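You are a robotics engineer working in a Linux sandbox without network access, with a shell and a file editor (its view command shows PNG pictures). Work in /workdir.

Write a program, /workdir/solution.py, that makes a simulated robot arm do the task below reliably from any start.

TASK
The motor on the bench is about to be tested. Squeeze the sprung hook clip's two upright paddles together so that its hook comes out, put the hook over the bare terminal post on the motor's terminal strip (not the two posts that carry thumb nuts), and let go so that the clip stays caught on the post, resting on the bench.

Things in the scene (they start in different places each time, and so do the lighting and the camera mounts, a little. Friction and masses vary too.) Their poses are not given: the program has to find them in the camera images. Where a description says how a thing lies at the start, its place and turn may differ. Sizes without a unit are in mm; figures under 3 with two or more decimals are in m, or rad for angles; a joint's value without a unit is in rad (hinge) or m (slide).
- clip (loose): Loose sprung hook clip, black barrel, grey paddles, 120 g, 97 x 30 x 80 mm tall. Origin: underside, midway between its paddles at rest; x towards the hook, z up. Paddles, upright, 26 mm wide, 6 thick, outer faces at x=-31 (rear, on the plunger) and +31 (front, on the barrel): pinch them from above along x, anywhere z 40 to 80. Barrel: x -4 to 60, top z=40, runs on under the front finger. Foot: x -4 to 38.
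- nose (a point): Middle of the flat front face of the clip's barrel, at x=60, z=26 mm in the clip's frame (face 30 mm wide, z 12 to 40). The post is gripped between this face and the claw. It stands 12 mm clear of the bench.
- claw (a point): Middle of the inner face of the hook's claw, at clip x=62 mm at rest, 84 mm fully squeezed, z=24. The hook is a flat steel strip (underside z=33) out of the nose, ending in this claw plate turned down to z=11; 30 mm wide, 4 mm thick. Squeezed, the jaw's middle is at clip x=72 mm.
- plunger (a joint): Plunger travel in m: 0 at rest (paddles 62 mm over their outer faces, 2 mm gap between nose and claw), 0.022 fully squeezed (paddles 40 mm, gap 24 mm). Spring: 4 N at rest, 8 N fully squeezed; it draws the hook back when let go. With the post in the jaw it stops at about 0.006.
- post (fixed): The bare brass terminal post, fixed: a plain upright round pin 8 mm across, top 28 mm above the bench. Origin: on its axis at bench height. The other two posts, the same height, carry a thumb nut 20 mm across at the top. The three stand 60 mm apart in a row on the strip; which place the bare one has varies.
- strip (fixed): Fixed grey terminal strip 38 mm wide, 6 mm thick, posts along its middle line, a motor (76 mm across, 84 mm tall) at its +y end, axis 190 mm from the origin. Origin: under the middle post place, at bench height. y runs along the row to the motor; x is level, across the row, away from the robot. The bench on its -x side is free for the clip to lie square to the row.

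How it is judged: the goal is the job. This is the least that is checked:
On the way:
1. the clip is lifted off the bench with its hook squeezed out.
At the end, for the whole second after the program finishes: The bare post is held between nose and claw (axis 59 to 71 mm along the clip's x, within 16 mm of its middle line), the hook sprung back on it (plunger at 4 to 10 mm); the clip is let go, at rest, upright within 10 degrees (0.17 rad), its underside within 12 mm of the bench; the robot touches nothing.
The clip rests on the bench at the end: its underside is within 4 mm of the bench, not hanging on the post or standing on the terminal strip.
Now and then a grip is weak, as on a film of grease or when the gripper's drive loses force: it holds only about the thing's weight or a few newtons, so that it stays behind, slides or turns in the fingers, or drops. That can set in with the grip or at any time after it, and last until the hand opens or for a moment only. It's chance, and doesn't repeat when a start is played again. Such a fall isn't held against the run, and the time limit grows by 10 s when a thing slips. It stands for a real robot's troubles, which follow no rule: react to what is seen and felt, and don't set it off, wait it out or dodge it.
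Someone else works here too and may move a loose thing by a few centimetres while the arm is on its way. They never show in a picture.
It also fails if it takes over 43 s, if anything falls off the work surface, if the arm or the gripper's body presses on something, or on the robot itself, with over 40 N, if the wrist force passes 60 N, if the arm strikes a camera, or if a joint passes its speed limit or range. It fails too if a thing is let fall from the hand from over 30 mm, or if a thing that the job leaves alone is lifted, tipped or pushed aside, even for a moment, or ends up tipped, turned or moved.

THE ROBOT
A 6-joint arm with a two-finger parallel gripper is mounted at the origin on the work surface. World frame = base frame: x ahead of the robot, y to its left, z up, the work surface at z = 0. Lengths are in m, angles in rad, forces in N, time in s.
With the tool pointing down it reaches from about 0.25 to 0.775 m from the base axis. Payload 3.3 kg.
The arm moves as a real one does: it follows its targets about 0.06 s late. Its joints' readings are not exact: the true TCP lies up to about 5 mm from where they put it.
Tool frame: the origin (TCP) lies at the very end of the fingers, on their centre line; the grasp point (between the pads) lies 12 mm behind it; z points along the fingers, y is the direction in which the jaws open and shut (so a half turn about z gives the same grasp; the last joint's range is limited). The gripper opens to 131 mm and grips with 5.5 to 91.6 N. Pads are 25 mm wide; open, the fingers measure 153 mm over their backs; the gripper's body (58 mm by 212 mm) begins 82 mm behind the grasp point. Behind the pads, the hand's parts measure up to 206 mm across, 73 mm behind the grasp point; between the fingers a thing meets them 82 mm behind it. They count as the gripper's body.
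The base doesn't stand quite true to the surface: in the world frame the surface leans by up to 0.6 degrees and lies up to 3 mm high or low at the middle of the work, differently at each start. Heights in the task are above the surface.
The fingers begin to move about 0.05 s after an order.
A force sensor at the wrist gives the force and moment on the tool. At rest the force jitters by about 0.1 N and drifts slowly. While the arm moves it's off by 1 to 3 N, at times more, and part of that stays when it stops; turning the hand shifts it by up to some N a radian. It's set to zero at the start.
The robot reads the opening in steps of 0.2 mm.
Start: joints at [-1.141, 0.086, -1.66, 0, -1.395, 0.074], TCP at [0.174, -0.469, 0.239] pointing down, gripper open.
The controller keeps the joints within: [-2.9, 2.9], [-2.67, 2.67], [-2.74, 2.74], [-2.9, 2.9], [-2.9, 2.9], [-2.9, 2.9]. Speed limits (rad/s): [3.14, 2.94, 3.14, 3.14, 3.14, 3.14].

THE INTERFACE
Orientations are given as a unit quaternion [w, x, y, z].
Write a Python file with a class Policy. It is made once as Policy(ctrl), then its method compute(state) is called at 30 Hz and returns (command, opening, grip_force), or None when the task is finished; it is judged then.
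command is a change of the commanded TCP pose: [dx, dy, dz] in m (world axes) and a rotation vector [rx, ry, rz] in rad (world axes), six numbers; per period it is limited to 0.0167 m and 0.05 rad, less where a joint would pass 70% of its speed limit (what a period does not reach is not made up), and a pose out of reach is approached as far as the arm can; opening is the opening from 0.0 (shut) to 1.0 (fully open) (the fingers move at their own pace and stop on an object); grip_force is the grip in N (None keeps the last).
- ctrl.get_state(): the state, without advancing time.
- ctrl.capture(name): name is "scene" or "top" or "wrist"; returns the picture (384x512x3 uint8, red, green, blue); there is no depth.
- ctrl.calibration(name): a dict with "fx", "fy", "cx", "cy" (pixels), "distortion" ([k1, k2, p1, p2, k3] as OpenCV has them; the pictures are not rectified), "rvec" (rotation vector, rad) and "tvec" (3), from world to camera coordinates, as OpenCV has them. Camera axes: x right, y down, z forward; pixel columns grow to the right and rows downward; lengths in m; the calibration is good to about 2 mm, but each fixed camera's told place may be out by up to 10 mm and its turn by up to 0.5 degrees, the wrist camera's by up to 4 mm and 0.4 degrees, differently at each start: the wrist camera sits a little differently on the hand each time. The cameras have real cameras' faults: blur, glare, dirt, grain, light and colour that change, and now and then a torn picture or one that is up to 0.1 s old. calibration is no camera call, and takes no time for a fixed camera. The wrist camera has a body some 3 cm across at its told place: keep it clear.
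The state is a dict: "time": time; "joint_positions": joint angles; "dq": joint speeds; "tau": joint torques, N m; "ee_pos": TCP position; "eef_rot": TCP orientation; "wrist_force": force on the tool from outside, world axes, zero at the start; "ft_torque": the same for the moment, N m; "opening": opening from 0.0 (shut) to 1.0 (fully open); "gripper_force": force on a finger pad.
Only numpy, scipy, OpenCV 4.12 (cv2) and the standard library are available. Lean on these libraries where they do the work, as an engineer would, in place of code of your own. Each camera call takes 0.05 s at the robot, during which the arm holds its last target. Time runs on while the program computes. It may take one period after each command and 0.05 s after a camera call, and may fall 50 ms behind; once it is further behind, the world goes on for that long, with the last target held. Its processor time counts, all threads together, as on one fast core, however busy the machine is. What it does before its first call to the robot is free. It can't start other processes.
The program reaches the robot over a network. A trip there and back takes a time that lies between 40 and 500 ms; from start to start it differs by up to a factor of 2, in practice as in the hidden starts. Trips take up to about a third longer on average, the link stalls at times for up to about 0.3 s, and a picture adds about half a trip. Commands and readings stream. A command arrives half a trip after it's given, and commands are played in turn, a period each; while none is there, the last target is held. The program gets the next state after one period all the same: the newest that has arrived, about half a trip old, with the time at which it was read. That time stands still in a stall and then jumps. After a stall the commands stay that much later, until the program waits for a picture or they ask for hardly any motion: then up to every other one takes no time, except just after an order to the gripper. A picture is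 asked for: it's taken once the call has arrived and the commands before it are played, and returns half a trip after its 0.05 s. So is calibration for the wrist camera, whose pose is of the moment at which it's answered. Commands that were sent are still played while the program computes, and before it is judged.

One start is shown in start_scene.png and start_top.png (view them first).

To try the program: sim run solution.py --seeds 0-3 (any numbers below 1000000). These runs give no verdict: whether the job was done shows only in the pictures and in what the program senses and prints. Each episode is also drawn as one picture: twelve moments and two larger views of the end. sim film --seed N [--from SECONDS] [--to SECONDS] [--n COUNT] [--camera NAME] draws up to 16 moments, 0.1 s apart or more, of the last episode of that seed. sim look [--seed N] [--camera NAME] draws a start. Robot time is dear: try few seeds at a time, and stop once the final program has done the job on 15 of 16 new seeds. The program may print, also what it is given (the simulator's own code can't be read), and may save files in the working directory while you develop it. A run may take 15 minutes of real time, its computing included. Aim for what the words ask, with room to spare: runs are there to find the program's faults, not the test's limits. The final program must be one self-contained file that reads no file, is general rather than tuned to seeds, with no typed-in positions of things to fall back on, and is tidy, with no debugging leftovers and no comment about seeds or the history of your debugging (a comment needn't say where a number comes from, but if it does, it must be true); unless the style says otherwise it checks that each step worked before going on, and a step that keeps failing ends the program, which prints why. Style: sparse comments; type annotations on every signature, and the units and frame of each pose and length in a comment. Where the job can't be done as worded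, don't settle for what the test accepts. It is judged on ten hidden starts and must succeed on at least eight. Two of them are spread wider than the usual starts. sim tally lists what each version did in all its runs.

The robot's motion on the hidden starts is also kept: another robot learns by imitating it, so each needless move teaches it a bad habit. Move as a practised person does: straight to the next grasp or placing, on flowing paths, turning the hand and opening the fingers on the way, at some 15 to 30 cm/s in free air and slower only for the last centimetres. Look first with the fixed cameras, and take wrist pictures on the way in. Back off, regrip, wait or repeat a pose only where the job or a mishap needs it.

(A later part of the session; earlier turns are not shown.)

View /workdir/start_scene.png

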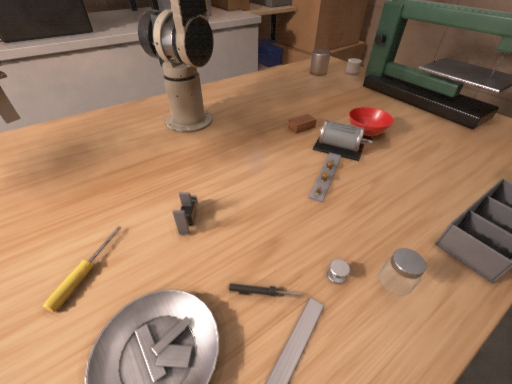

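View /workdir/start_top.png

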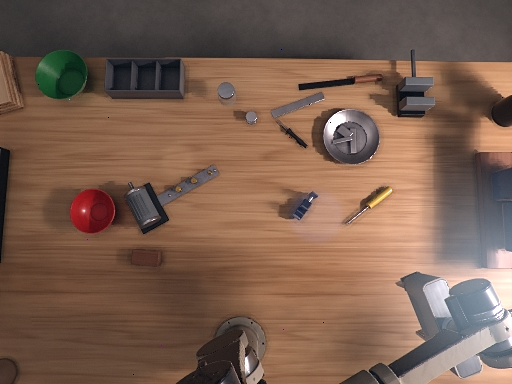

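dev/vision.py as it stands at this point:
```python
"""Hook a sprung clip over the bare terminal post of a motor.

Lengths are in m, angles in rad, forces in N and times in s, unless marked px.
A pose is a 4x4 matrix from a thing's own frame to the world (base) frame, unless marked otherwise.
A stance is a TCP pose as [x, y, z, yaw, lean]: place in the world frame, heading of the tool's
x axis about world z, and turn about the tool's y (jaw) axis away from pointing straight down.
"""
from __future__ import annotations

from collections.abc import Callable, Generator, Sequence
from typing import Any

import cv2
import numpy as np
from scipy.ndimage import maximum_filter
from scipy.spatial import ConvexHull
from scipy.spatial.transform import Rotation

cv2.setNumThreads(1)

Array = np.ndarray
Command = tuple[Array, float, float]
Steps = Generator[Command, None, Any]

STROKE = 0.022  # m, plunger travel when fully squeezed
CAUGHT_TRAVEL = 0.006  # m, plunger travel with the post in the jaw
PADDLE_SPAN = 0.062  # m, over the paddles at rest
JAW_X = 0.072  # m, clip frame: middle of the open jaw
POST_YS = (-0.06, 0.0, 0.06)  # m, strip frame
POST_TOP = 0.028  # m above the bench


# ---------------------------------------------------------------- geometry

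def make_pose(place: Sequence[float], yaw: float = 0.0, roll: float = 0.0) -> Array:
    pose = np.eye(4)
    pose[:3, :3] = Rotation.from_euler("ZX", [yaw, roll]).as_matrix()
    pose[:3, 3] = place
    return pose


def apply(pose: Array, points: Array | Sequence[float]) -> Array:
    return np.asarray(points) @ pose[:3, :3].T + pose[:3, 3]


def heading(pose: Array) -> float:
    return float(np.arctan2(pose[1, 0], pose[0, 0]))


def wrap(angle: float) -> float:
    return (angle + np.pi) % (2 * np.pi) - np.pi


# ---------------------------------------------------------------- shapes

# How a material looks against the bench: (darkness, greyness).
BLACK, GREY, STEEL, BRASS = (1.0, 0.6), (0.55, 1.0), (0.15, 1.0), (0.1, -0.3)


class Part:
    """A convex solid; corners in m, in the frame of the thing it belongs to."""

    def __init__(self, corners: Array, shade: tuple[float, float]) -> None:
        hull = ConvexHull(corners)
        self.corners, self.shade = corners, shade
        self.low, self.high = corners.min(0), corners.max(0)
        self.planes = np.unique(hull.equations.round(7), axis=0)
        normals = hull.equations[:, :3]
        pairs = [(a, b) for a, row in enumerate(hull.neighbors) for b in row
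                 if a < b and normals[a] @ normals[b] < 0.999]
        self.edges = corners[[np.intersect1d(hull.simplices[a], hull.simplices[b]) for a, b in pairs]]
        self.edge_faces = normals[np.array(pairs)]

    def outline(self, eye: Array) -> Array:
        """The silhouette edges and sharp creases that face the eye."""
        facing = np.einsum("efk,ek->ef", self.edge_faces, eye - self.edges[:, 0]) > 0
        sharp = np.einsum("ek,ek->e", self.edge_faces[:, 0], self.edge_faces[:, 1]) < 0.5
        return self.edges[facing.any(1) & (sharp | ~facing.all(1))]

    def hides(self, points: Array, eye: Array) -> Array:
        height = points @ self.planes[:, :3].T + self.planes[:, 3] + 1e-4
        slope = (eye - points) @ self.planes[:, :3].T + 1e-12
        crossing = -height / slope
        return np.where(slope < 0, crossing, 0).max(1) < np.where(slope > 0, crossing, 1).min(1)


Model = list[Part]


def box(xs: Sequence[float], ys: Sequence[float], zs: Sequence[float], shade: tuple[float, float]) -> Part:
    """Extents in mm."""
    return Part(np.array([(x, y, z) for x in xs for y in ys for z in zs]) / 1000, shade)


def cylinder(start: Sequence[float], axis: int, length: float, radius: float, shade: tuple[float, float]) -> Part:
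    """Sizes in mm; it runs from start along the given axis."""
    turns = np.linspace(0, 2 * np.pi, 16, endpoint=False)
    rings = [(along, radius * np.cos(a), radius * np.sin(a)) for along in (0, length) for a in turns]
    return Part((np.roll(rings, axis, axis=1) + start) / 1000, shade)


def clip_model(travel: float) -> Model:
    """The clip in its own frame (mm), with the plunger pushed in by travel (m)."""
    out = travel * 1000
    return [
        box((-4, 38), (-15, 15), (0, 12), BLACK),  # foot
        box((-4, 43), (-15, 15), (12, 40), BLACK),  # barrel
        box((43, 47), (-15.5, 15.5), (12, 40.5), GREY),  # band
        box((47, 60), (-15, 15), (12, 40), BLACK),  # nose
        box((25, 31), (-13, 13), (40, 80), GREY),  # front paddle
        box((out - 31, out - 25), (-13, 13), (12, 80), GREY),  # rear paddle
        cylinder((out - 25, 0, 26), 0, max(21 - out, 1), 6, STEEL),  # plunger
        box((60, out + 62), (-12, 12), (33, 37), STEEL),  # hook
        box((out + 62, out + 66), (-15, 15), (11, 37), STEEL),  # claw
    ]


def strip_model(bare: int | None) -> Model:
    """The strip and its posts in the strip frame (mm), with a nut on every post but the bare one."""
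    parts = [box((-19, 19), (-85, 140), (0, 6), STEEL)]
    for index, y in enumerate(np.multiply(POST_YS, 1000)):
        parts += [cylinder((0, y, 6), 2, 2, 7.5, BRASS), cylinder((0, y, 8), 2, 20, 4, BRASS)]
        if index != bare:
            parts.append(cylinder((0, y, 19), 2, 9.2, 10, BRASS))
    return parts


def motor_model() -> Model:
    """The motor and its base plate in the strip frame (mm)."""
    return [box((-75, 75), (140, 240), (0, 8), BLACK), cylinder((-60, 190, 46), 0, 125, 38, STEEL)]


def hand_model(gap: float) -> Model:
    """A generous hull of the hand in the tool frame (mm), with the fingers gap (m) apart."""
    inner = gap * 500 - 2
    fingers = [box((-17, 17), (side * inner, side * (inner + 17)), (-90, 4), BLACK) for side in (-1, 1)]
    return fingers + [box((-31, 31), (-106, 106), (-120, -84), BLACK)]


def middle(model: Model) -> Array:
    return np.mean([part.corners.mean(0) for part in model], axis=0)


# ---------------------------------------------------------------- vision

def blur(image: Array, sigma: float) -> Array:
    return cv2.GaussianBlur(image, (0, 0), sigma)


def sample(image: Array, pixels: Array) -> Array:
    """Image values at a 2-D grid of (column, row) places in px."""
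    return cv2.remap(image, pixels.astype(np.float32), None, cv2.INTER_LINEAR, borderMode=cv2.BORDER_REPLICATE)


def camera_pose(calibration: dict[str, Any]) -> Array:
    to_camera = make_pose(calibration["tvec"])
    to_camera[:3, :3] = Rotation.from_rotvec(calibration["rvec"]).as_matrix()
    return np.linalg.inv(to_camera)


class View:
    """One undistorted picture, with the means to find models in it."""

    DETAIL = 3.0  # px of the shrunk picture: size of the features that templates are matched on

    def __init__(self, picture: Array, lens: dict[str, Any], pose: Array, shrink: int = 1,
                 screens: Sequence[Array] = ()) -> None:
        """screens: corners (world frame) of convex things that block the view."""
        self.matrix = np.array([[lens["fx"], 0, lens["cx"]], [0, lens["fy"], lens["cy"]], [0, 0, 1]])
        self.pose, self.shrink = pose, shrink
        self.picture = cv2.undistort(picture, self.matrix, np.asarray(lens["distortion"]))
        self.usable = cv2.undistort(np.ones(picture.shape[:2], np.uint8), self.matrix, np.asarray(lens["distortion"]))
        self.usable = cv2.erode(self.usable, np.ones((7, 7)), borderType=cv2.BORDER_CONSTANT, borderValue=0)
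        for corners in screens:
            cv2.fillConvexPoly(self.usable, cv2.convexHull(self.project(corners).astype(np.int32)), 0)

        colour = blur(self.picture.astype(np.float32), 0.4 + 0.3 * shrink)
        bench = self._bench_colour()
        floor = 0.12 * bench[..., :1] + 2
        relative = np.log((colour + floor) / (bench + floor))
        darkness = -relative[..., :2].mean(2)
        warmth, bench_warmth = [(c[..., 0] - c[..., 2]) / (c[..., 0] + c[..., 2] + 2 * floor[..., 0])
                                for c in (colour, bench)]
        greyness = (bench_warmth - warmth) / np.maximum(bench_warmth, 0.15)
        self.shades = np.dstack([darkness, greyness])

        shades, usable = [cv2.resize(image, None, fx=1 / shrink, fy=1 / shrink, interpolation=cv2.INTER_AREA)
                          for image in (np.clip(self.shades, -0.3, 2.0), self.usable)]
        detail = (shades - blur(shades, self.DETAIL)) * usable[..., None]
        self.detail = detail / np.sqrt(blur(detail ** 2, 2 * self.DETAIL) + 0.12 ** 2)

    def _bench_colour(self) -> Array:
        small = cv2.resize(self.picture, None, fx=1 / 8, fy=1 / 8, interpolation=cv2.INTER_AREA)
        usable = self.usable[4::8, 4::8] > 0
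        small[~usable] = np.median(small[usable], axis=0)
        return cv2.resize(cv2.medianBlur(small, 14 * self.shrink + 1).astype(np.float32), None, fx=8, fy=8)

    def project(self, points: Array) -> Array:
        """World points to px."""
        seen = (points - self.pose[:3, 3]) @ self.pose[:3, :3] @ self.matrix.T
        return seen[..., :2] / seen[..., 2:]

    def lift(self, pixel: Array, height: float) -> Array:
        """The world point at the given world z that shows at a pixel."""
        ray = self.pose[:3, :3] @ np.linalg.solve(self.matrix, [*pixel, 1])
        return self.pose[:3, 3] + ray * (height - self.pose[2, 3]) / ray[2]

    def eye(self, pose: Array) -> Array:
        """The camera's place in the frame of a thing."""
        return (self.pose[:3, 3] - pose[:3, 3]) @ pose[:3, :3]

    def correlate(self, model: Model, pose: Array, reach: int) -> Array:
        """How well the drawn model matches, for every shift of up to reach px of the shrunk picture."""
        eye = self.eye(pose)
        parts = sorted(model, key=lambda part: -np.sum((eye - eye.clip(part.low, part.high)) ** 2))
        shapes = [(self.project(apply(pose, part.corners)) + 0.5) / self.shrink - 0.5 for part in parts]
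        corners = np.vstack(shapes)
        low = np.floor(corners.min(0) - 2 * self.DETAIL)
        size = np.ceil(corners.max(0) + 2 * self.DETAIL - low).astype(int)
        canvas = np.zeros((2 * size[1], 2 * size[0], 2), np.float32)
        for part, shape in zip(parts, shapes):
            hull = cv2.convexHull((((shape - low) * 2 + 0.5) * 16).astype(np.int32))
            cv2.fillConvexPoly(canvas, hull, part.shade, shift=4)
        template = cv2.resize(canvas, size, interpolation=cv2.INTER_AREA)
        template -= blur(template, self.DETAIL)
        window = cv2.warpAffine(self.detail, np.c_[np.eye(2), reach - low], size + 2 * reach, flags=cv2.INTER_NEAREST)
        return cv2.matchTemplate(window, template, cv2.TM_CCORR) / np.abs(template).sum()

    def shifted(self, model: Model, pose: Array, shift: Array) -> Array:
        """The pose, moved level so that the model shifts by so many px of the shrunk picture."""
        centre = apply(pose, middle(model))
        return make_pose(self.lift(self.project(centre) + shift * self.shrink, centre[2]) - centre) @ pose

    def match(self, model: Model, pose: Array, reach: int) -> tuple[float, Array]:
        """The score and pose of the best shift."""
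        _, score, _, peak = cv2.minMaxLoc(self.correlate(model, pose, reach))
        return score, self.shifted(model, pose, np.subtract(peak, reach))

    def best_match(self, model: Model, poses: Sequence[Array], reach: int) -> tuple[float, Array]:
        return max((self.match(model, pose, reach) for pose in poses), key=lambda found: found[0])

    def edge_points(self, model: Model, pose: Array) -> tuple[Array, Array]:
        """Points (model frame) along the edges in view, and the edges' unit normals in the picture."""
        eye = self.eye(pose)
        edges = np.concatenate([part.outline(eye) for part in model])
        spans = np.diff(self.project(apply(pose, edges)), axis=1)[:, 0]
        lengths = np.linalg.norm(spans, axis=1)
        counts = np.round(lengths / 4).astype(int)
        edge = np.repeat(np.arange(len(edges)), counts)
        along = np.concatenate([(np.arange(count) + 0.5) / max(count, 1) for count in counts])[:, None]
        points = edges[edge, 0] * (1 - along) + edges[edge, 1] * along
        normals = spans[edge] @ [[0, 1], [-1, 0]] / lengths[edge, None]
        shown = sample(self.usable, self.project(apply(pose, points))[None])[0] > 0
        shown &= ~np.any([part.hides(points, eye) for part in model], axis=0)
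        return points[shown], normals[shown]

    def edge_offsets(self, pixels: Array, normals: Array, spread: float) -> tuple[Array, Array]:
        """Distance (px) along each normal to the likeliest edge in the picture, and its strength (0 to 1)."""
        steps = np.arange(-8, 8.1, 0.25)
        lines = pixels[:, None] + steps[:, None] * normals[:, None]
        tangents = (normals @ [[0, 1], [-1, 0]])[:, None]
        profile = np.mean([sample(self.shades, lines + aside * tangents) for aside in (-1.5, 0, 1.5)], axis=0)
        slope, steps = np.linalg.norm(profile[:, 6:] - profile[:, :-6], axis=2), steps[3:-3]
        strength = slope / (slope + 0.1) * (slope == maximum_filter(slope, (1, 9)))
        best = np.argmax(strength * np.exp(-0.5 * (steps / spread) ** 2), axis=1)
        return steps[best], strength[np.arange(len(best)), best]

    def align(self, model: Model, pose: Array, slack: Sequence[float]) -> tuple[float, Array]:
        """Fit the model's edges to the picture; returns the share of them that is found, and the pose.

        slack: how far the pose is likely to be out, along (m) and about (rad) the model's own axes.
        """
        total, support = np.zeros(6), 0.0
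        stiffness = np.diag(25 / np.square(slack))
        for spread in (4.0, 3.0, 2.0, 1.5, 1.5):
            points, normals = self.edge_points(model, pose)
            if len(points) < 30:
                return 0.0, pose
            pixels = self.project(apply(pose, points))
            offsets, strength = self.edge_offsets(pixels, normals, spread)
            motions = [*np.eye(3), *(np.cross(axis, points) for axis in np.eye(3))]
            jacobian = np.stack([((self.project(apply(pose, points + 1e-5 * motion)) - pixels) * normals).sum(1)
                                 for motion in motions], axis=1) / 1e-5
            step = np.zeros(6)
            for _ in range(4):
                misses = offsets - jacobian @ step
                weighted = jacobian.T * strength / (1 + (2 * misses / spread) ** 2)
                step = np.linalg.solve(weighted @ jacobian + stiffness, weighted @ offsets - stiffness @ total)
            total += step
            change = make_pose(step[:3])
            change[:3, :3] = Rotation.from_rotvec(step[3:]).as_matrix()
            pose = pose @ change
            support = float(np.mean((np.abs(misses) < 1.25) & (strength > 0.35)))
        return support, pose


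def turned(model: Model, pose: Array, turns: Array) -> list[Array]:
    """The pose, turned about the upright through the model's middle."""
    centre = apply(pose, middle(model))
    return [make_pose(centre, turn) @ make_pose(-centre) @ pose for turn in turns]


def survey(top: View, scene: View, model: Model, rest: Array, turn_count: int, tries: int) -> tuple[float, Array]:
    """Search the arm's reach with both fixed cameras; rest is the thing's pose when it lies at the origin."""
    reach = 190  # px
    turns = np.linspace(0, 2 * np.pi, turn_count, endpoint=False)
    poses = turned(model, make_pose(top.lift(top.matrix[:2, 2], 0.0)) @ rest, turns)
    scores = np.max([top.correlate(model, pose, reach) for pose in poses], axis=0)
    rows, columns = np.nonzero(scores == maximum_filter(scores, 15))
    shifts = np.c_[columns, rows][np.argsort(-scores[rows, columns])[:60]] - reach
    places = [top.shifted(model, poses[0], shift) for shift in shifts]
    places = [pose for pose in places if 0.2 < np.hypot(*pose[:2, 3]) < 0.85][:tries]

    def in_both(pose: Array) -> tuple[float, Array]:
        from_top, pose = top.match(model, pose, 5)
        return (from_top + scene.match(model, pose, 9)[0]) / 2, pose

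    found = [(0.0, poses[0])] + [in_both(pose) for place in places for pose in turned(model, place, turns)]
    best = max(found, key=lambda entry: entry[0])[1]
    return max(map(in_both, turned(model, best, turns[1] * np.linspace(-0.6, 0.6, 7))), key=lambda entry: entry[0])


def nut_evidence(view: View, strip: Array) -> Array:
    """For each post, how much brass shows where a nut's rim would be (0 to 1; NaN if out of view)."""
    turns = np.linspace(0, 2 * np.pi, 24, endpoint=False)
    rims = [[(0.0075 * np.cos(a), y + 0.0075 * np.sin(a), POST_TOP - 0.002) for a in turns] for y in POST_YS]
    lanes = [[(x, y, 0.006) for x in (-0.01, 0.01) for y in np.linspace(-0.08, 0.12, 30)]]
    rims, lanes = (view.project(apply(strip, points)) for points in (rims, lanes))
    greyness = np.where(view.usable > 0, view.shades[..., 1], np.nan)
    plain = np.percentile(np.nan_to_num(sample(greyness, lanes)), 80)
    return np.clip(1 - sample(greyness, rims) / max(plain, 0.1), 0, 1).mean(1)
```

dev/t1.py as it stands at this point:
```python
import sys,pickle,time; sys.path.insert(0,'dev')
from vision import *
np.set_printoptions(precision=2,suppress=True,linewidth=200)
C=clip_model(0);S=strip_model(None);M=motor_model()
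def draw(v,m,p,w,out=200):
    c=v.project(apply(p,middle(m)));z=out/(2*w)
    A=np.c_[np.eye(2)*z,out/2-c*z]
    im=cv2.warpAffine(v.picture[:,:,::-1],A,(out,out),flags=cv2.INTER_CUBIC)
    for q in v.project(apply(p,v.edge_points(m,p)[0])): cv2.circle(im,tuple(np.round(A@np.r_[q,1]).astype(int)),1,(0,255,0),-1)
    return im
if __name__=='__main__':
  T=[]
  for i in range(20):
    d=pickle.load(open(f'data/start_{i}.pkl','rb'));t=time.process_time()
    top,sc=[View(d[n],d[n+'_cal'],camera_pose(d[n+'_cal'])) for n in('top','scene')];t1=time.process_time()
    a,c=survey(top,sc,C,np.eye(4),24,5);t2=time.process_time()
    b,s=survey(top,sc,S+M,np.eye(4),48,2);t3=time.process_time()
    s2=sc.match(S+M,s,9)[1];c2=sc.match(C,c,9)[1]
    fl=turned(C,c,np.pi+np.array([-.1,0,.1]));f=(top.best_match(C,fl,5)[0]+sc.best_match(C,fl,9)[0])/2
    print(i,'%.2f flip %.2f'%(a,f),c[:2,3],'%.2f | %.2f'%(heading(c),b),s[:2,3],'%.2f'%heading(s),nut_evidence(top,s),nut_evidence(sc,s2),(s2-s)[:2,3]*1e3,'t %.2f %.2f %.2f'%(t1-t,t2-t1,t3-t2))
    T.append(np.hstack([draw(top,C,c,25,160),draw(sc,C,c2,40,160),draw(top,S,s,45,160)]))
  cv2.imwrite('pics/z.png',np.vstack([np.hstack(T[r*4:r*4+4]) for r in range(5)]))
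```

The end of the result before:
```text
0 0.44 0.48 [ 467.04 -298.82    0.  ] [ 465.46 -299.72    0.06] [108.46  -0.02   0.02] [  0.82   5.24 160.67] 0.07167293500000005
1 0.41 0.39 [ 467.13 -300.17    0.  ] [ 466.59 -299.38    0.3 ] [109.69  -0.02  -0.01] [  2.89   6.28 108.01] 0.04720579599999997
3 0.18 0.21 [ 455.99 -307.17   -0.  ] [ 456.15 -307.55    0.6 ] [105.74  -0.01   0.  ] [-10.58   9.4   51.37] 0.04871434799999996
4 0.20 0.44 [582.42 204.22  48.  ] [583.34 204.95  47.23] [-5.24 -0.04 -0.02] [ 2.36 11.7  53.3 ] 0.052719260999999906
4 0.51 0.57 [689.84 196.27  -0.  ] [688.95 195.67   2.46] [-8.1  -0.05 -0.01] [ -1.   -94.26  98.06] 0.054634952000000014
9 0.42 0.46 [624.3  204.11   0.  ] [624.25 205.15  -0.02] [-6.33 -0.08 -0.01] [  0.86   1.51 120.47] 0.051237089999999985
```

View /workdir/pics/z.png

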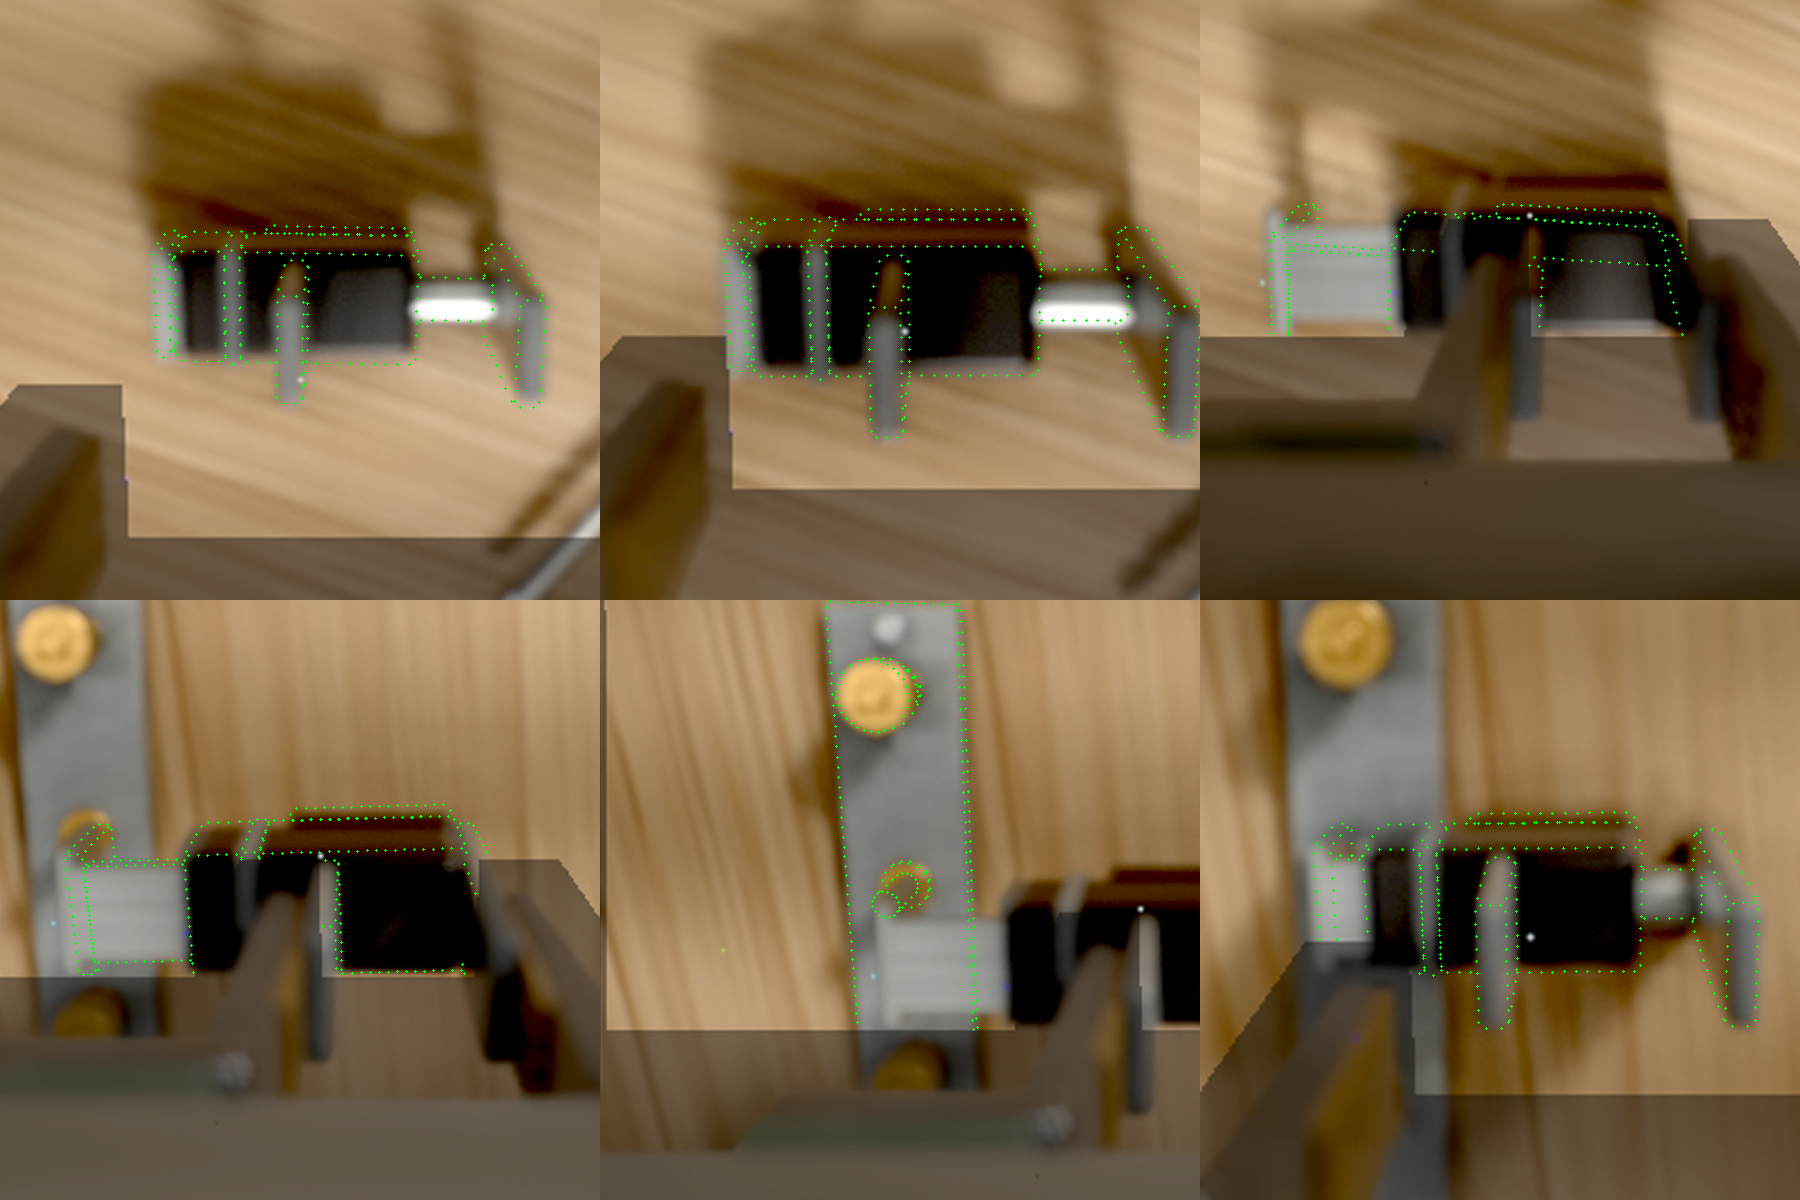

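```bash
cd /workdir; python3 - <<'E'
s=open('dev/vision.py').read()
def rep(a,b):
    global s
    assert s.count(a)==1,a
    s=s.replace(a,b)
rep('''    inner = gap * 500 - 2
    fingers = [box((-17, 17), (side * inner, side * (inner + 17)), (-90, 4), BLACK) for side in (-1, 1)]
    return fingers + [box((-31, 31), (-106, 106), (-120, -84), BLACK)]
''','''    inner = gap * 500
    parts = [box((-29, 29), (-106, 106), (-120, -105), BLACK)]
    for side in (-1, 1):
        parts += [box((-12, 12), (side * inner, side * (inner + 10)), (-90, 1), BLACK),
                  box((-19, 19), (side * (inner + 6), side * (inner + 50)), (-105, -78), BLACK)]
    return parts
''')
rep('A generous hull of the hand','The rough shape of the hand')
rep('''        for part, shape in zip(parts, shapes):
            hull = cv2.convexHull((((shape - low) * 2 + 0.5) * 16).astype(np.int32))
            cv2.fillConvexPoly(canvas, hull, part.shade, shift=4)
''','''        steep = eye @ pose[2, :3] > 0.85 * np.linalg.norm(eye)
        for part, shape in zip(parts, shapes):
            shape = (((shape - low) * 2 + 0.5) * 16).astype(np.int32)
            if steep and len(shape) == 8:  # seen at a glancing angle, the sides of a box mirror the bench
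                cv2.fillConvexPoly(canvas, cv2.convexHull(shape), (0.55 * part.shade[0], 0.1), shift=4)
                shape = shape[np.argsort(part.corners @ pose[2, :3])[4:]]
            cv2.fillConvexPoly(canvas, cv2.convexHull(shape), part.shade, shift=4)
''')
rep('''        self.shades = np.dstack([darkness, greyness])
''','''        self.shades = np.dstack([darkness, greyness])
        light = colour.mean(2)
        self.tones = np.dstack([light, colour[..., 0] - colour[..., 2], light + floor[..., 0]])
''')
rep('''        profile = np.mean([sample(self.shades, lines + aside * tangents) for aside in (-1.5, 0, 1.5)], axis=0)
        slope, steps = np.linalg.norm(profile[:, 6:] - profile[:, :-6], axis=2), steps[3:-3]
''','''        profile = np.mean([sample(self.tones, lines + aside * tangents) for aside in (-1.5, 0, 1.5)], axis=0)
        profile = profile[..., :2] / profile[..., 2:].mean(1, keepdims=True)
        slope, steps = np.linalg.norm(profile[:, 6:] - profile[:, :-6], axis=2), steps[3:-3]
''')
a=s.index('def survey');b=s.index('def nut_evidence')
s=s[:a]+'''def survey(top: View, scene: View, model: Model, rest: Array, turns: Array) -> tuple[float, Array]:
    """Search the arm's reach with both fixed cameras; rest is the thing's pose when it lies at the origin."""
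    reach = 165 // top.shrink
    poses = turned(model, make_pose(top.lift(top.matrix[:2, 2], 0.0)) @ rest, turns)
    scores = np.array([top.correlate(model, pose, reach) for pose in poses])
    best = scores.max(0)
    peaks = np.argwhere(best == maximum_filter(best, 15))
    guesses = []
    for row, column in sorted(peaks, key=lambda peak: -best[tuple(peak)]):
        guesses += [pose for turn in np.argsort(-scores[:, row, column])[:5]
                    for pose in [top.shifted(model, poses[turn], np.array([column, row]) - reach)]
                    if 0.2 < np.hypot(*pose[:2, 3]) < 0.85]
        if len(guesses) >= 30 // top.shrink ** 2:
            break

    def in_both(pose: Array) -> tuple[float, Array]:
        from_top, pose = top.match(model, pose, 5)
        return (from_top + scene.match(model, pose, 10)[0]) / 2, pose

    score, pose = max(map(in_both, guesses), key=itemgetter(0))
    for share in (0.5, 0.25):
        nearby = turned(model, pose, (turns[1] - turns[0]) * np.array([-share, share]))
        score, pose = max((score, pose), *map(in_both, nearby), key=itemgetter(0))
    return score, pose


'''+s[b:]
rep('key=lambda found: found[0]','key=itemgetter(0)')
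rep('from typing import Any\n','from operator import itemgetter\nfrom typing import Any\n')
rep('from scipy.spatial import ConvexHull\n','from scipy.signal import convolve\nfrom scipy.spatial import ConvexHull\n')
rep("return np.mean([part.corners.mean(0) for part in model], axis=0)","return sum(part.low + part.high for part in model) / (2 * len(model))")
rep('''POST_TOP = 0.028  # m above the bench
''','''POST_TOP = 0.028  # m above the bench

RATE = 30  # Hz
FULL_GAP = 0.131  # m between the pads, fully open
OPEN_GAP = 0.092  # m between the pads, astride the paddles
SHUT_GAP = 0.026  # m between the pads, ordered while gripping
GRIP = 25.0  # N
PINCH_Z = 0.051  # m, clip frame: height of the fingertips on the paddles
HOVER = 0.075  # m above the pinch, for looking at the clip
CARRY = 0.045  # m from the bench to the carried clip's underside
FAST, EASY, SLOW, CREEP = 0.28, 0.16, 0.07, 0.015  # m/s
TURN_SPEED = 1.35  # rad/s
WRIST_RANGE = 2.83  # rad either way, last joint
ATTEMPTS = 5
''')
rep('''    return (angle + np.pi) % (2 * np.pi) - np.pi
''','''    return (angle + np.pi) % (2 * np.pi) - np.pi


def tool_rotation(stance: Array) -> Rotation:
    return Rotation.from_euler("ZXY", [stance[3], np.pi, stance[4]])


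def raised(stance: Array, height: float) -> Array:
    return stance + [0, 0, height, 0, 0]


def wrist_angle(stance: Array) -> float:
    """The last joint's angle with the tool pointing down; the arm's plane passes 37 mm beside the base axis."""
    return float(np.arctan2(stance[1], stance[0]) + 0.037 / np.hypot(*stance[:2]) - stance[3])


def pinch_stance(clip: Array, side: int) -> Array:
    """The stance that pinches an upright clip, with the camera on the clip's +y (side 1) or -y (side -1) side."""
    stance = np.r_[apply(clip, (0, 0, PINCH_Z)), heading(clip) + side * np.pi / 2, 0]
    stance[3] += wrist_angle(stance) - wrap(wrist_angle(stance))
    return stance


def travel_time(start: Array, end: Array, speed: float) -> float:
    change = end - start
    return max(np.linalg.norm(change[:3]) / speed, np.linalg.norm(change[3:]) / TURN_SPEED)
''')
s+='''

# ---------------------------------------------------------------- the arm

class Mishap(Exception):
    """A step did not work, and may be tried again."""


class Failure(Exception):
    """The job cannot go on."""


class Arm:
    """Motion and sensing. Motions are generators of one command per period."""

    def __init__(self, ctrl: Any, state: dict[str, Any]) -> None:
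        self.ctrl, self.state = ctrl, state
        self.lens = ctrl.calibration("wrist")
        self.mount = np.linalg.inv(self.tool) @ camera_pose(self.lens)  # wrist camera in the tool frame
        self.stance = np.r_[state["ee_pos"], heading(self.tool), 0.0]  # as ordered
        self.ordered_gap = FULL_GAP

    @property
    def tool(self) -> Array:
        pose = make_pose(self.state["ee_pos"])
        pose[:3, :3] = Rotation.from_quat(self.state["eef_rot"], scalar_first=True).as_matrix()
        return pose

    @property
    def gap(self) -> float:
        return self.state["opening"] * FULL_GAP

    @property
    def upward_force(self) -> float:
        return float(self.state["wrist_force"][2])

    def step(self, change: Array | float = 0.0) -> Command:
        before, self.stance = self.stance, self.stance + change
        turn = (tool_rotation(self.stance) * tool_rotation(before).inv()).as_rotvec()
        return np.r_[(self.stance - before)[:3], turn], self.ordered_gap / FULL_GAP, GRIP

    def wait(self, limit: float, until: Callable[[], bool] | None = None) -> Steps:
        for _ in range(round(limit * RATE)):
            if until and until():
                return True
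            yield self.step()
        return False

    def glide(self, legs: Sequence[tuple[Array, float]], until: Callable[[], bool] | None = None) -> Steps:
        """Follow (stance, speed) legs with rounded corners; returns whether `until` cut the move short."""
        changes, start = [], self.stance
        for end, speed in legs:
            count = max(1, int(np.ceil(travel_time(start, end, speed) * RATE)))
            changes += [(end - start) / count] * count
            start = end
        window = np.sin(np.linspace(0, np.pi, 14)[1:-1, None])
        for change in convolve(changes, window / window.sum(), method="direct"):
            if until and until():
                if travel_time(np.zeros(5), change * [1, 1, 0, 1, 1], FAST) > 0.2 / RATE:
                    for share in np.linspace(1, 0, 7)[1:-1]:
                        yield self.step(change * share)
                return True
            yield self.step(change)
        return False

    def ease_off(self) -> Steps:
        """Stop pressing: order the height that the hand really has."""
        excess = self.tool[2, 3] - self.stance[2]
        for _ in range(2):
            yield self.step(raised(np.zeros(5), excess / 2))

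    def let_go(self) -> Steps:
        for self.ordered_gap in np.arange(self.gap, PADDLE_SPAN, 0.0025):
            yield self.step()
        self.ordered_gap = OPEN_GAP
        yield from self.wait(0.15)

    def look(self) -> View:
        yield from self.wait(0.07)  # the arm lags its target, and a picture may be stale
        picture = self.ctrl.capture("wrist")
        self.state = self.ctrl.get_state()
        hand = [apply(self.tool, part.corners) for part in hand_model(self.gap)]
        return View(picture, self.lens, self.tool @ self.mount, 3, hand)


# ---------------------------------------------------------------- the job

FREE_CLIP, CAUGHT_CLIP = clip_model(0.0), clip_model(CAUGHT_TRAVEL)
STRIPS = [strip_model(bare) for bare in range(3)]
RIG = strip_model(None) + motor_model()
ALL_ROUND = np.linspace(0, 2 * np.pi, 24, endpoint=False)
ON_BENCH = (0.02, 0.02, 0.01, 0.03, 0.03, 0.3)  # slack of a resting thing, m and rad in its own frame
IN_HAND = (0.02, 0.02, 0.015, 0.2, 0.03, 0.03)  # slack of the held clip


class Policy:
    def __init__(self, ctrl: Any) -> None:
        self.ctrl = ctrl
        self.arm = Arm(ctrl, ctrl.get_state())
        self.home = self.arm.stance  # leaves the fixed cameras a clear view
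        self.clip = self.strip = np.eye(4)  # as last seen
        self.grip = np.eye(4)  # the held clip in the tool frame
        self.nuts = np.zeros(3)  # evidence of a nut on each post
        self.side = 1
        self.lifted = False
        self.steps = self.run()

    def compute(self, state: dict[str, Any]) -> Command | None:
        self.arm.state = state
        try:
            return next(self.steps, None)
        except Failure as failure:
            print(f"Giving up: {failure}.")
            return None

    def run(self) -> Steps:
        self.survey_bench(with_strip=True)
        for _ in range(ATTEMPTS):
            try:
                if not self.squeezed():
                    yield from self.reach_clip()
                    if self.caught():
                        print("The clip is caught on the bare post.")
                        return
                    yield from self.pinch()
                yield from self.carry()
                yield from self.hook_on()
            except Mishap as mishap:
                print(f"At {self.arm.state['time']:.1f} s {mishap}.")
                yield from self.recover()
        raise Failure(f"the clip is not on the post after {ATTEMPTS} attempts")

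    @property
    def bare(self) -> int:
        return int(np.argmin(self.nuts))

    @property
    def goal(self) -> Array:
        """The clip's pose on the bench, square to the row, with the bare post in the middle of its open jaw."""
        return make_pose(apply(self.strip, (-JAW_X, POST_YS[self.bare], 0)), heading(self.strip))

    def squeezed(self) -> bool:
        return self.arm.ordered_gap == SHUT_GAP and abs(self.arm.gap - (PADDLE_SPAN - STROKE)) < 0.003

    def caught(self) -> bool:
        post = apply(np.linalg.inv(self.clip) @ self.goal, (JAW_X, 0, 0))  # clip frame
        return (self.lifted and abs(post[0] - 0.064) < 0.006 and abs(post[1]) < 0.015 and abs(post[2]) < 0.009
                and self.clip[2, 2] > 0.99)

    # ---- seeing

    def survey_bench(self, with_strip: bool) -> None:
        for _ in range(3):
            shots = [(self.ctrl.capture(name), lens, camera_pose(lens))
                     for name in ("top", "scene") for lens in [self.ctrl.calibration(name)]]
            top, scene = (View(*shot) for shot in shots)
            if with_strip:
                score, strip = survey(*(View(*shot, 2) for shot in shots), RIG, np.eye(4), np.linspace(-1.5, 1.5, 25))
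                if score < 0.3:
                    continue
                self.strip = top.best_match(RIG, turned(RIG, strip, np.linspace(-0.04, 0.04, 5)), 3)[1]
                self.nuts = np.nan_to_num(nut_evidence(top, self.strip))
                self.overview = top
            score, self.clip = survey(top, scene, FREE_CLIP, np.eye(4), ALL_ROUND)
            if score > 0.25:
                return
        raise Failure("the fixed cameras do not show the clip and the terminal strip")

    def see_resting_clip(self) -> Steps:
        for _ in range(2):
            view = yield from self.arm.look()
            model = CAUGHT_CLIP if self.caught() else FREE_CLIP
            _, pose = view.best_match(model, turned(model, self.clip, ALL_ROUND), 36)
            score, pose = view.best_match(model, turned(model, pose, np.linspace(-0.15, 0.15, 7)), 4)
            support, pose = view.align(model, pose, ON_BENCH)
            if score > 0.25 and support > 0.35:
                self.clip = pose
                return True
        return False

    def see_held_clip(self, view: View) -> bool:
        travel = PADDLE_SPAN - self.arm.gap
        model = clip_model(travel)
        expected = self.arm.tool @ self.grip
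        pivot = make_pose((0, 0, PINCH_Z + 0.012))
        fits = [view.align(model, view.match(model, expected, 4)[1], IN_HAND)]
        if fits[0][0] < 0.55:
            for slide in (0.0, 0.01, 0.02):
                poses = [expected @ make_pose((0, 0, -slide)) @ pivot @ make_pose((0, 0, 0), 0, roll)
                         @ np.linalg.inv(pivot) for roll in np.linspace(-0.45, 0.45, 7)]
                fits.append(view.align(model, view.best_match(model, poses, 8)[1], IN_HAND))
        support, pose = max(fits, key=itemgetter(0))
        if support > 0.35:
            self.grip = np.linalg.inv(self.arm.tool) @ pose
            view.screen([apply(pose, part.corners) for part in model])
        return support > 0.35

    def see_strip(self, view: View) -> bool:
        model = STRIPS[self.bare]
        _, pose = view.best_match(model, turned(model, self.strip, np.linspace(-0.05, 0.05, 5)), 11)
        support, pose = view.align(model, pose, ON_BENCH)
        if support < 0.4:
            return False
        self.strip = pose
        self.nuts += np.nan_to_num(nut_evidence(view, pose) - 0.75)
        return True

    # ---- acting

    def choose_side(self) -> None:
        """Take the clip the way round that needs least turning and keeps the last joint in range."""
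        def cost(side: int) -> float:
            pick, place = pinch_stance(self.clip, side), pinch_stance(self.goal, side)
            excess = max(abs(wrist_angle(pick)), abs(wrist_angle(place))) - WRIST_RANGE
            turning = abs(pick[3] - self.arm.stance[3]) + abs(place[3] - pick[3])
            return turning + 2 * (excess > -0.15) + 100 * (excess > 0)

        self.side = min((1, -1), key=cost)

    def astride(self) -> bool:
        """Whether the fingers are already down on either side of the paddles."""
        offset = self.arm.stance - pinch_stance(self.clip, self.side)
        return np.hypot(*offset[:2]) < 0.015 and offset[2] < 0.03 and abs(offset[3]) < 0.3

    def reach_clip(self) -> Steps:
        """Bring the open hand over the clip and find it with the wrist camera."""
        arm = self.arm
        arm.ordered_gap = OPEN_GAP
        for _ in range(4):
            self.choose_side()
            hover = raised(pinch_stance(self.clip, self.side), HOVER)
            if self.caught():
                yield from arm.glide([(np.r_[arm.stance[:2], hover[2], arm.stance[3], 0], EASY)])
            elif not self.astride():
                rise = hover[2] - 0.02 - arm.stance[2]
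                yield from arm.glide([(raised(arm.stance, rise), EASY)] * int(rise > 0) + [(hover, FAST)])
            if (yield from self.see_resting_clip()):
                self.choose_side()
                offset = pinch_stance(self.clip, self.side) - arm.stance
                if self.caught() or (np.hypot(*offset[:2]) < 0.06 and abs(offset[3]) < 0.8):
                    return
            else:
                yield from arm.glide([(raised(arm.stance, 0.06), EASY), (self.home, FAST)])
                self.survey_bench(with_strip=False)
        raise Failure("the wrist camera does not find the clip")

    def pinch(self) -> Steps:
        arm = self.arm
        if not self.lifted:
            self.strip[2, 3] = self.clip[2, 3]
        stance, unloaded = pinch_stance(self.clip, self.side), arm.upward_force
        way_in = [] if self.astride() else [(raised(stance, 0.055), EASY), (raised(stance, 0.015), 0.12)]
        if (yield from arm.glide(way_in + [(stance, SLOW)], lambda: arm.upward_force - unloaded > 10)):
            yield from arm.ease_off()
            yield from arm.glide([(raised(arm.stance, 0.05), EASY)])
            raise Mishap("the fingers met something on the way down")
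        arm.ordered_gap = SHUT_GAP
        closed = yield from arm.wait(1.3, lambda: self.squeezed() and arm.state["gripper_force"] > 0.5 * GRIP)
        self.grip = np.linalg.inv(arm.tool) @ self.clip @ make_pose((-STROKE / 2, 0, 0))
        if not closed:
            yield from arm.let_go()
            raise Mishap("the paddles did not squeeze shut")

    def stance_for(self, clip: Array) -> Array:
        """The stance that stands the held clip upright with its jaw where the given pose has it."""
        stance = pinch_stance(clip, self.side)
        lean = np.arctan2(self.grip[0, 2], -self.grip[2, 2])
        stance[4] = lean if abs(lean) > 0.07 else 0.0
        jaw = (JAW_X, 0, 0.024)  # clip frame
        stance[:3] = apply(clip, jaw) - tool_rotation(stance).apply(apply(self.grip, jaw))
        return stance

    def carry(self) -> Steps:
        """Stop just short of the post, where one picture shows both it and the hook, and measure both."""
        arm = self.arm
        for _ in range(3):
            bare = self.bare
            short = (-0.04, -0.025, CARRY) if self.side > 0 else (-0.055, 0, CARRY)  # goal frame
            stance = self.stance_for(self.goal @ make_pose(short))
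            rise = stance[2] - arm.stance[2]
            legs = [(raised(arm.stance, rise), EASY)] * int(rise > 0.005) + [(stance, FAST)]
            if (yield from arm.glide(legs, lambda: not self.squeezed())):
                raise Mishap("the grip gave way")
            self.lifted = True
            view = yield from arm.look()
            if not self.squeezed():
                raise Mishap("the grip gave way")
            if self.see_held_clip(view) and self.see_strip(view) and bare == self.bare:
                return
        yield from self.set_down()
        raise Failure("the wrist camera does not show the hook and the bare post")

    def lower(self, stance: Array, way_in: Sequence[tuple[Array, float]], firm: Callable[[], bool]) -> Steps:
        """Lower the clip until it touches or is no longer firm; returns the height above the stance at which it did."""
        arm, unloaded = self.arm, self.arm.upward_force

        def height() -> float:
            return arm.tool[2, 3] - stance[2]

        legs = [*way_in, (raised(stance, 0.005), SLOW), (raised(stance, -0.01), CREEP)]
        yield from arm.glide(legs, lambda: not firm() or arm.upward_force - unloaded > (7 if height() > 0.006 else 3))
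        stopped_at = height()
        yield from arm.ease_off()
        return stopped_at

    def hook_on(self) -> Steps:
        stance = self.stance_for(self.goal)
        height = yield from self.lower(stance, [(raised(stance, 0.033), EASY)], self.squeezed)
        if height > 0.008:
            raise Mishap("the clip stopped short of the bench" if self.squeezed() else "the grip gave way")
        yield from self.arm.let_go()
        self.clip = self.goal @ make_pose(((STROKE - CAUGHT_TRAVEL) / 2, 0, 0))

    def set_down(self) -> Steps:
        """Stand the held clip on the nearest free patch of bench and let go."""
        held = self.arm.tool @ self.grip
        self.clip = make_pose([*held[:2, 3], self.strip[2, 3]], heading(held))
        centre = apply(self.clip, (0.02, 0, 0))
        self.clip[:3, 3] += nearest_free_place(self.overview, centre) - centre
        stance = self.stance_for(self.clip)
        above = raised(stance, max(self.arm.stance[2] - stance[2], 0.005))
        yield from self.lower(stance, [(above, EASY)], lambda: self.arm.gap > SHUT_GAP + 0.008)
        yield from self.arm.let_go()

    def recover(self) -> Steps:
        """After a mishap, end up with the clip either firmly held or on the bench with the hand open."""
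        arm = self.arm
        if arm.ordered_gap == OPEN_GAP:
            return
        held = arm.tool @ self.grip
        if arm.gap > SHUT_GAP + 0.008:
            view = yield from arm.look()
            if arm.gap > SHUT_GAP + 0.008:
                if not (self.see_held_clip(view) and self.squeezed()):
                    yield from self.set_down()
                return
        self.clip = make_pose([*held[:2, 3], self.strip[2, 3]], heading(held))
'''
rep('''        for corners in screens:
            cv2.fillConvexPoly(self.usable, cv2.convexHull(self.project(corners).astype(np.int32)), 0)
''','''        self.screen(screens)
''')
rep('''        """screens: corners (world frame) of convex things that block the view."""
''','')
rep('''    def project(self, points''','''    def screen(self, solids: Sequence[Array]) -> None:
        """Ignore what lies behind convex solids, each given by its corners in the world frame."""
        for corners in solids:
            cv2.fillConvexPoly(self.usable, cv2.convexHull(self.project(corners).astype(np.int32)), 0)

    def project(self, points''')
rep('''

# ---------------------------------------------------------------- the arm
''','''

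def nearest_free_place(top: View, wanted: Array) -> Array:
    """The bench point (world frame) nearest to the wanted one that has room for the clip."""
    empty = (top.shades[..., 0] < 0.8) & (np.abs(top.shades[..., 1]) < 0.5)
    room = cv2.distanceTransform(cv2.medianBlur(empty.astype(np.uint8), 3), cv2.DIST_L2, 5)
    room *= top.pose[2, 3] / top.matrix[0, 0]
    offsets = np.mgrid[-15:16, -15:16, 0:1].reshape(3, -1).T * 0.01
    lack = np.maximum(0.065 - sample(room, top.project(wanted + offsets)[None])[0], 0)
    return wanted + offsets[np.argmin(np.linalg.norm(offsets, axis=1) + 10 * lack)]


# ---------------------------------------------------------------- the arm
''')
open('solution.py','w').write(s)
E
cat > dev/tail.py <<'E'


# ======== development logging (appended to a copy of solution.py) ========
import pickle as _pk, time as _tm
_L={'log':[],'shots':[],'fits':[],'ev':[]}
_align=View.align
def _al(self,model,pose,slack):
    r=_align(self,model,pose,slack)
    kind='held' if slack==IN_HAND else 'strip' if any(model is m for m in STRIPS) else 'clip'
    arg=[m is model for m in STRIPS].index(True) if kind=='strip' else model[-1].high[0]-.066
    _L['fits'].append((len(_L['shots'])-1,kind,arg,self.pose,pose,r,_L.get('sc')))
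    return r
View.align=_al
_bm=View.best_match
def _b(self,*a):
    r=_bm(self,*a);_L['sc']=r[0];return r
View.best_match=_b
_sv=survey
def survey(*a):
    r=_sv(*a);_L['ev'].append(('survey',r));return r
class _C:
    def __init__(s,c): s.c=c;s.get_state=c.get_state
    def calibration(s,n):
        _L[n]=s.c.calibration(n);return _L[n]
    def capture(s,n):
        im=s.c.capture(n);_L['shots'].append((n,im,s.c.get_state()));return im
_P=Policy
class Policy(_P):
    def __init__(s,c): super().__init__(_C(c));s._n=0
    def lower(s,st,*a):
        h=yield from super().lower(st,*a);_L['ev'].append(('touch',h,st));return h
    def inject(s,r,st): return r
    def compute(s,st):
        r=None
        try:
            r=super().compute(st)
            if r is not None: r=s.inject(r,st)
            _L['log'].append((st,s.arm.stance,s.arm.ordered_gap))
            return r
        finally:
            if r is None or (st['time']>41 and not s._n):
                s._n=1;_L.update(clip=s.clip,goal=s.goal,side=s.side,nuts=s.nuts,mount=s.arm.mount)
                _pk.dump(_L,open('data/run_SEED.pkl','wb'))
E
cat > dev/go.sh <<'E'
#!/bin/bash
# usage: go.sh seeds...   (INJ=file appends a fault injector)
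cd /workdir
for i in "$@"; do
  cat solution.py dev/tail.py $INJ | sed "s/run_SEED/run_tmp/" > dev/logged.py
  sim run dev/logged.py --seeds $i | grep -v '^1 run\|printed:' | sed 's/peaks.*limit): //'
  mv data/run_tmp.pkl data/run_$i.pkl; python3 dev/rep.py $i
done
E
chmod +x dev/go.sh
cat > dev/rep.py <<'E'
import sys,pickle; sys.path.insert(0,'.')
from solution import *
np.set_printoptions(precision=1,suppress=True,linewidth=200)
for i in sys.argv[1:]:
    L=pickle.load(open(f'data/run_{i}.pkl','rb'))
    sv=[e[1] for e in L['ev'] if e[0]=='survey']
    c=[f for f in L['fits'] if f[1]=='clip']
    print('   survey',*['%.2f'%s[0] for s in sv],'moved',(c[0][5][1]-sv[1][1])[:3,3]*1e3,'%.0fdeg'%np.degrees(wrap(heading(c[0][5][1])-heading(sv[1][1]))),'side',L['side'],'nuts %.2f %.2f %.2f'%tuple(L['nuts']),'touch',np.array([e[1]*1e3 for e in L['ev'] if e[0]=='touch']))
    print('   fits',*['%d%s %.2f%s'%(f[0],f[1],f[5][0],'/%.2f'%f[6] if f[1]!='held' else ' r%.0f'%Rotation.from_matrix(f[5][1][:3,:3]).as_euler('ZYX',degrees=True)[2]) for f in L['fits']],sep=' | ')
    print('   post in clip',apply(np.linalg.inv(L['clip'])@L['goal'],(JAW_X,0,0))*1e3)
E
cat > dev/show.py <<'E'
import sys,pickle; sys.path.insert(0,'.')
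from solution import *
T=[]
for i in sys.argv[1:]:
    L=pickle.load(open(f'data/run_{i}.pkl','rb'))
    for k,(n,im,st) in enumerate(L['shots']):
        F=[f for f in L['fits'] if f[0]==k]
        if not F: continue
        tool=F[0][3]@np.linalg.inv(L['mount'])
        v=View(im,L['wrist'],F[0][3],3,[apply(tool,p.corners) for p in hand_model(st['opening']*.131)])
        o=(255*(v.picture[:,:,::-1]/255.)**.7*(.7+.3*v.usable[...,None])).astype(np.uint8)
        o=cv2.resize(o,None,fx=1.25,fy=1.25)
        for kind in {f[1] for f in F}:
            f=max((f for f in F if f[1]==kind),key=lambda f:f[5][0]);m=STRIPS[f[2]] if kind=='strip' else clip_model(f[2]);p=f[5][1]
            for q in v.project(apply(p,v.edge_points(m,p)[0])): o[int((q[1]+.5)*1.25),int((q[0]+.5)*1.25)]=(0,255,0)
        cv2.putText(o,f"{i}:{k} t={st['time']:.1f}",(5,20),0,.6,(255,255,255),2)
        T.append(o[:400])
while len(T)%3:T.append(T[0]*0)
cv2.imwrite('pics/z.png',np.vstack([np.hstack(T[r:r+3]) for r in range(0,len(T),3)]))
E
cat > dev/t1.py <<'E'
import sys,pickle,time; sys.path.insert(0,'.')
import solution
from solution import *
np.set_printoptions(precision=2,suppress=True,linewidth=200)
sv=solution.survey
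def s2(*a):
    r=sv(*a);print('%.2f'%r[0],end=' ');return r
solution.survey=s2
class C:
    def __init__(s,d):s.d=d
    def get_state(s):return s.d['state']
    def capture(s,n):return s.d[n]
    def calibration(s,n):return s.d[n+'_cal']
for i in range(20):
    p=Policy(C(pickle.load(open(f'data/start_{i}.pkl','rb'))));t=time.process_time();p.survey_bench(True)
    print(i,p.clip[:2,3],'%.2f'%heading(p.clip),p.strip[:2,3],'%.2f'%heading(p.strip),p.nuts,'%.2f s'%(time.process_time()-t))
E
OMP_NUM_THREADS=1 python3 dev/t1.py
```

```text
0.78 0.55 0 [ 0.44 -0.15] -1.24 [0.59 0.16] -0.41 [0.61 0.83 0.41] 0.63 s
0.74 0.50 1 [ 0.57 -0.17] -1.57 [0.67 0.15] 0.26 [0.61 0.99 0.98] 0.54 s
0.75 0.45 2 [ 0.62 -0.18] 2.29 [0.58 0.11] -0.36 [1.   1.   0.69] 0.59 s
0.77 0.39 3 [ 0.59 -0.2 ] 2.23 [0.58 0.11] 0.47 [0.72 1.   0.99] 0.57 s
0.74 0.50 4 [ 0.55 -0.1 ] -2.16 [0.6  0.07] -0.61 [1.   0.64 1.  ] 0.53 s
0.73 0.42 5 [ 0.52 -0.13] -1.44 [0.59 0.19] -0.03 [0.99 0.48 0.87] 0.59 s
0.74 0.55 6 [ 0.51 -0.1 ] -2.95 [ 0.58 -0.06] -0.12 [0.94 0.79 1.  ] 0.58 s
0.76 0.48 7 [ 0.5  -0.14] 1.24 [0.66 0.05] -0.31 [0.92 0.57 0.91] 0.60 s
0.78 0.59 8 [ 0.59 -0.09] -2.16 [0.57 0.15] 0.42 [1.   1.   0.61] 0.60 s
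0.72 0.47 9 [ 0.53 -0.17] 1.96 [0.57 0.19] 0.62 [0.99 0.58 0.97] 0.58 s
0.80 0.50 10 [ 0.51 -0.26] 0.07 [0.59 0.1 ] -0.50 [0.84 0.85 0.44] 0.59 s
0.70 0.47 11 [ 0.49 -0.23] 2.49 [0.57 0.08] -0.78 [1.   0.96 0.43] 0.60 s
0.72 0.47 12 [ 0.46 -0.29] 1.90 [0.69 0.2 ] -0.12 [0.93 0.59 0.95] 0.56 s
0.75 0.48 13 [ 0.48 -0.14] 0.20 [0.57 0.16] 0.09 [0.92 0.93 0.59] 0.56 s
0.74 0.50 14 [ 0.56 -0.26] -1.96 [0.57 0.17] 0.56 [0.57 1.   1.  ] 0.54 s
0.75 0.49 15 [ 0.47 -0.22] 2.16 [0.52 0.16] -0.34 [0.93 0.98 0.52] 0.56 s
0.72 0.43 16 [ 0.58 -0.22] 3.08 [0.66 0.1 ] 0.03 [1.   0.68 1.  ] 0.57 s
0.77 0.58 17 [ 0.45 -0.14] -2.88 [ 0.55 -0.02] -0.34 [1.  1.  0.7] 0.57 s
0.80 0.52 18 [ 0.52 -0.21] 1.37 [0.5  0.08] -0.72 [1.   0.74 1.  ] 0.56 s
0.77 0.50 19 [ 0.42 -0.11] 0.00 [0.59 0.18] -0.67 [1.   0.62 1.  ] 0.57 s
```

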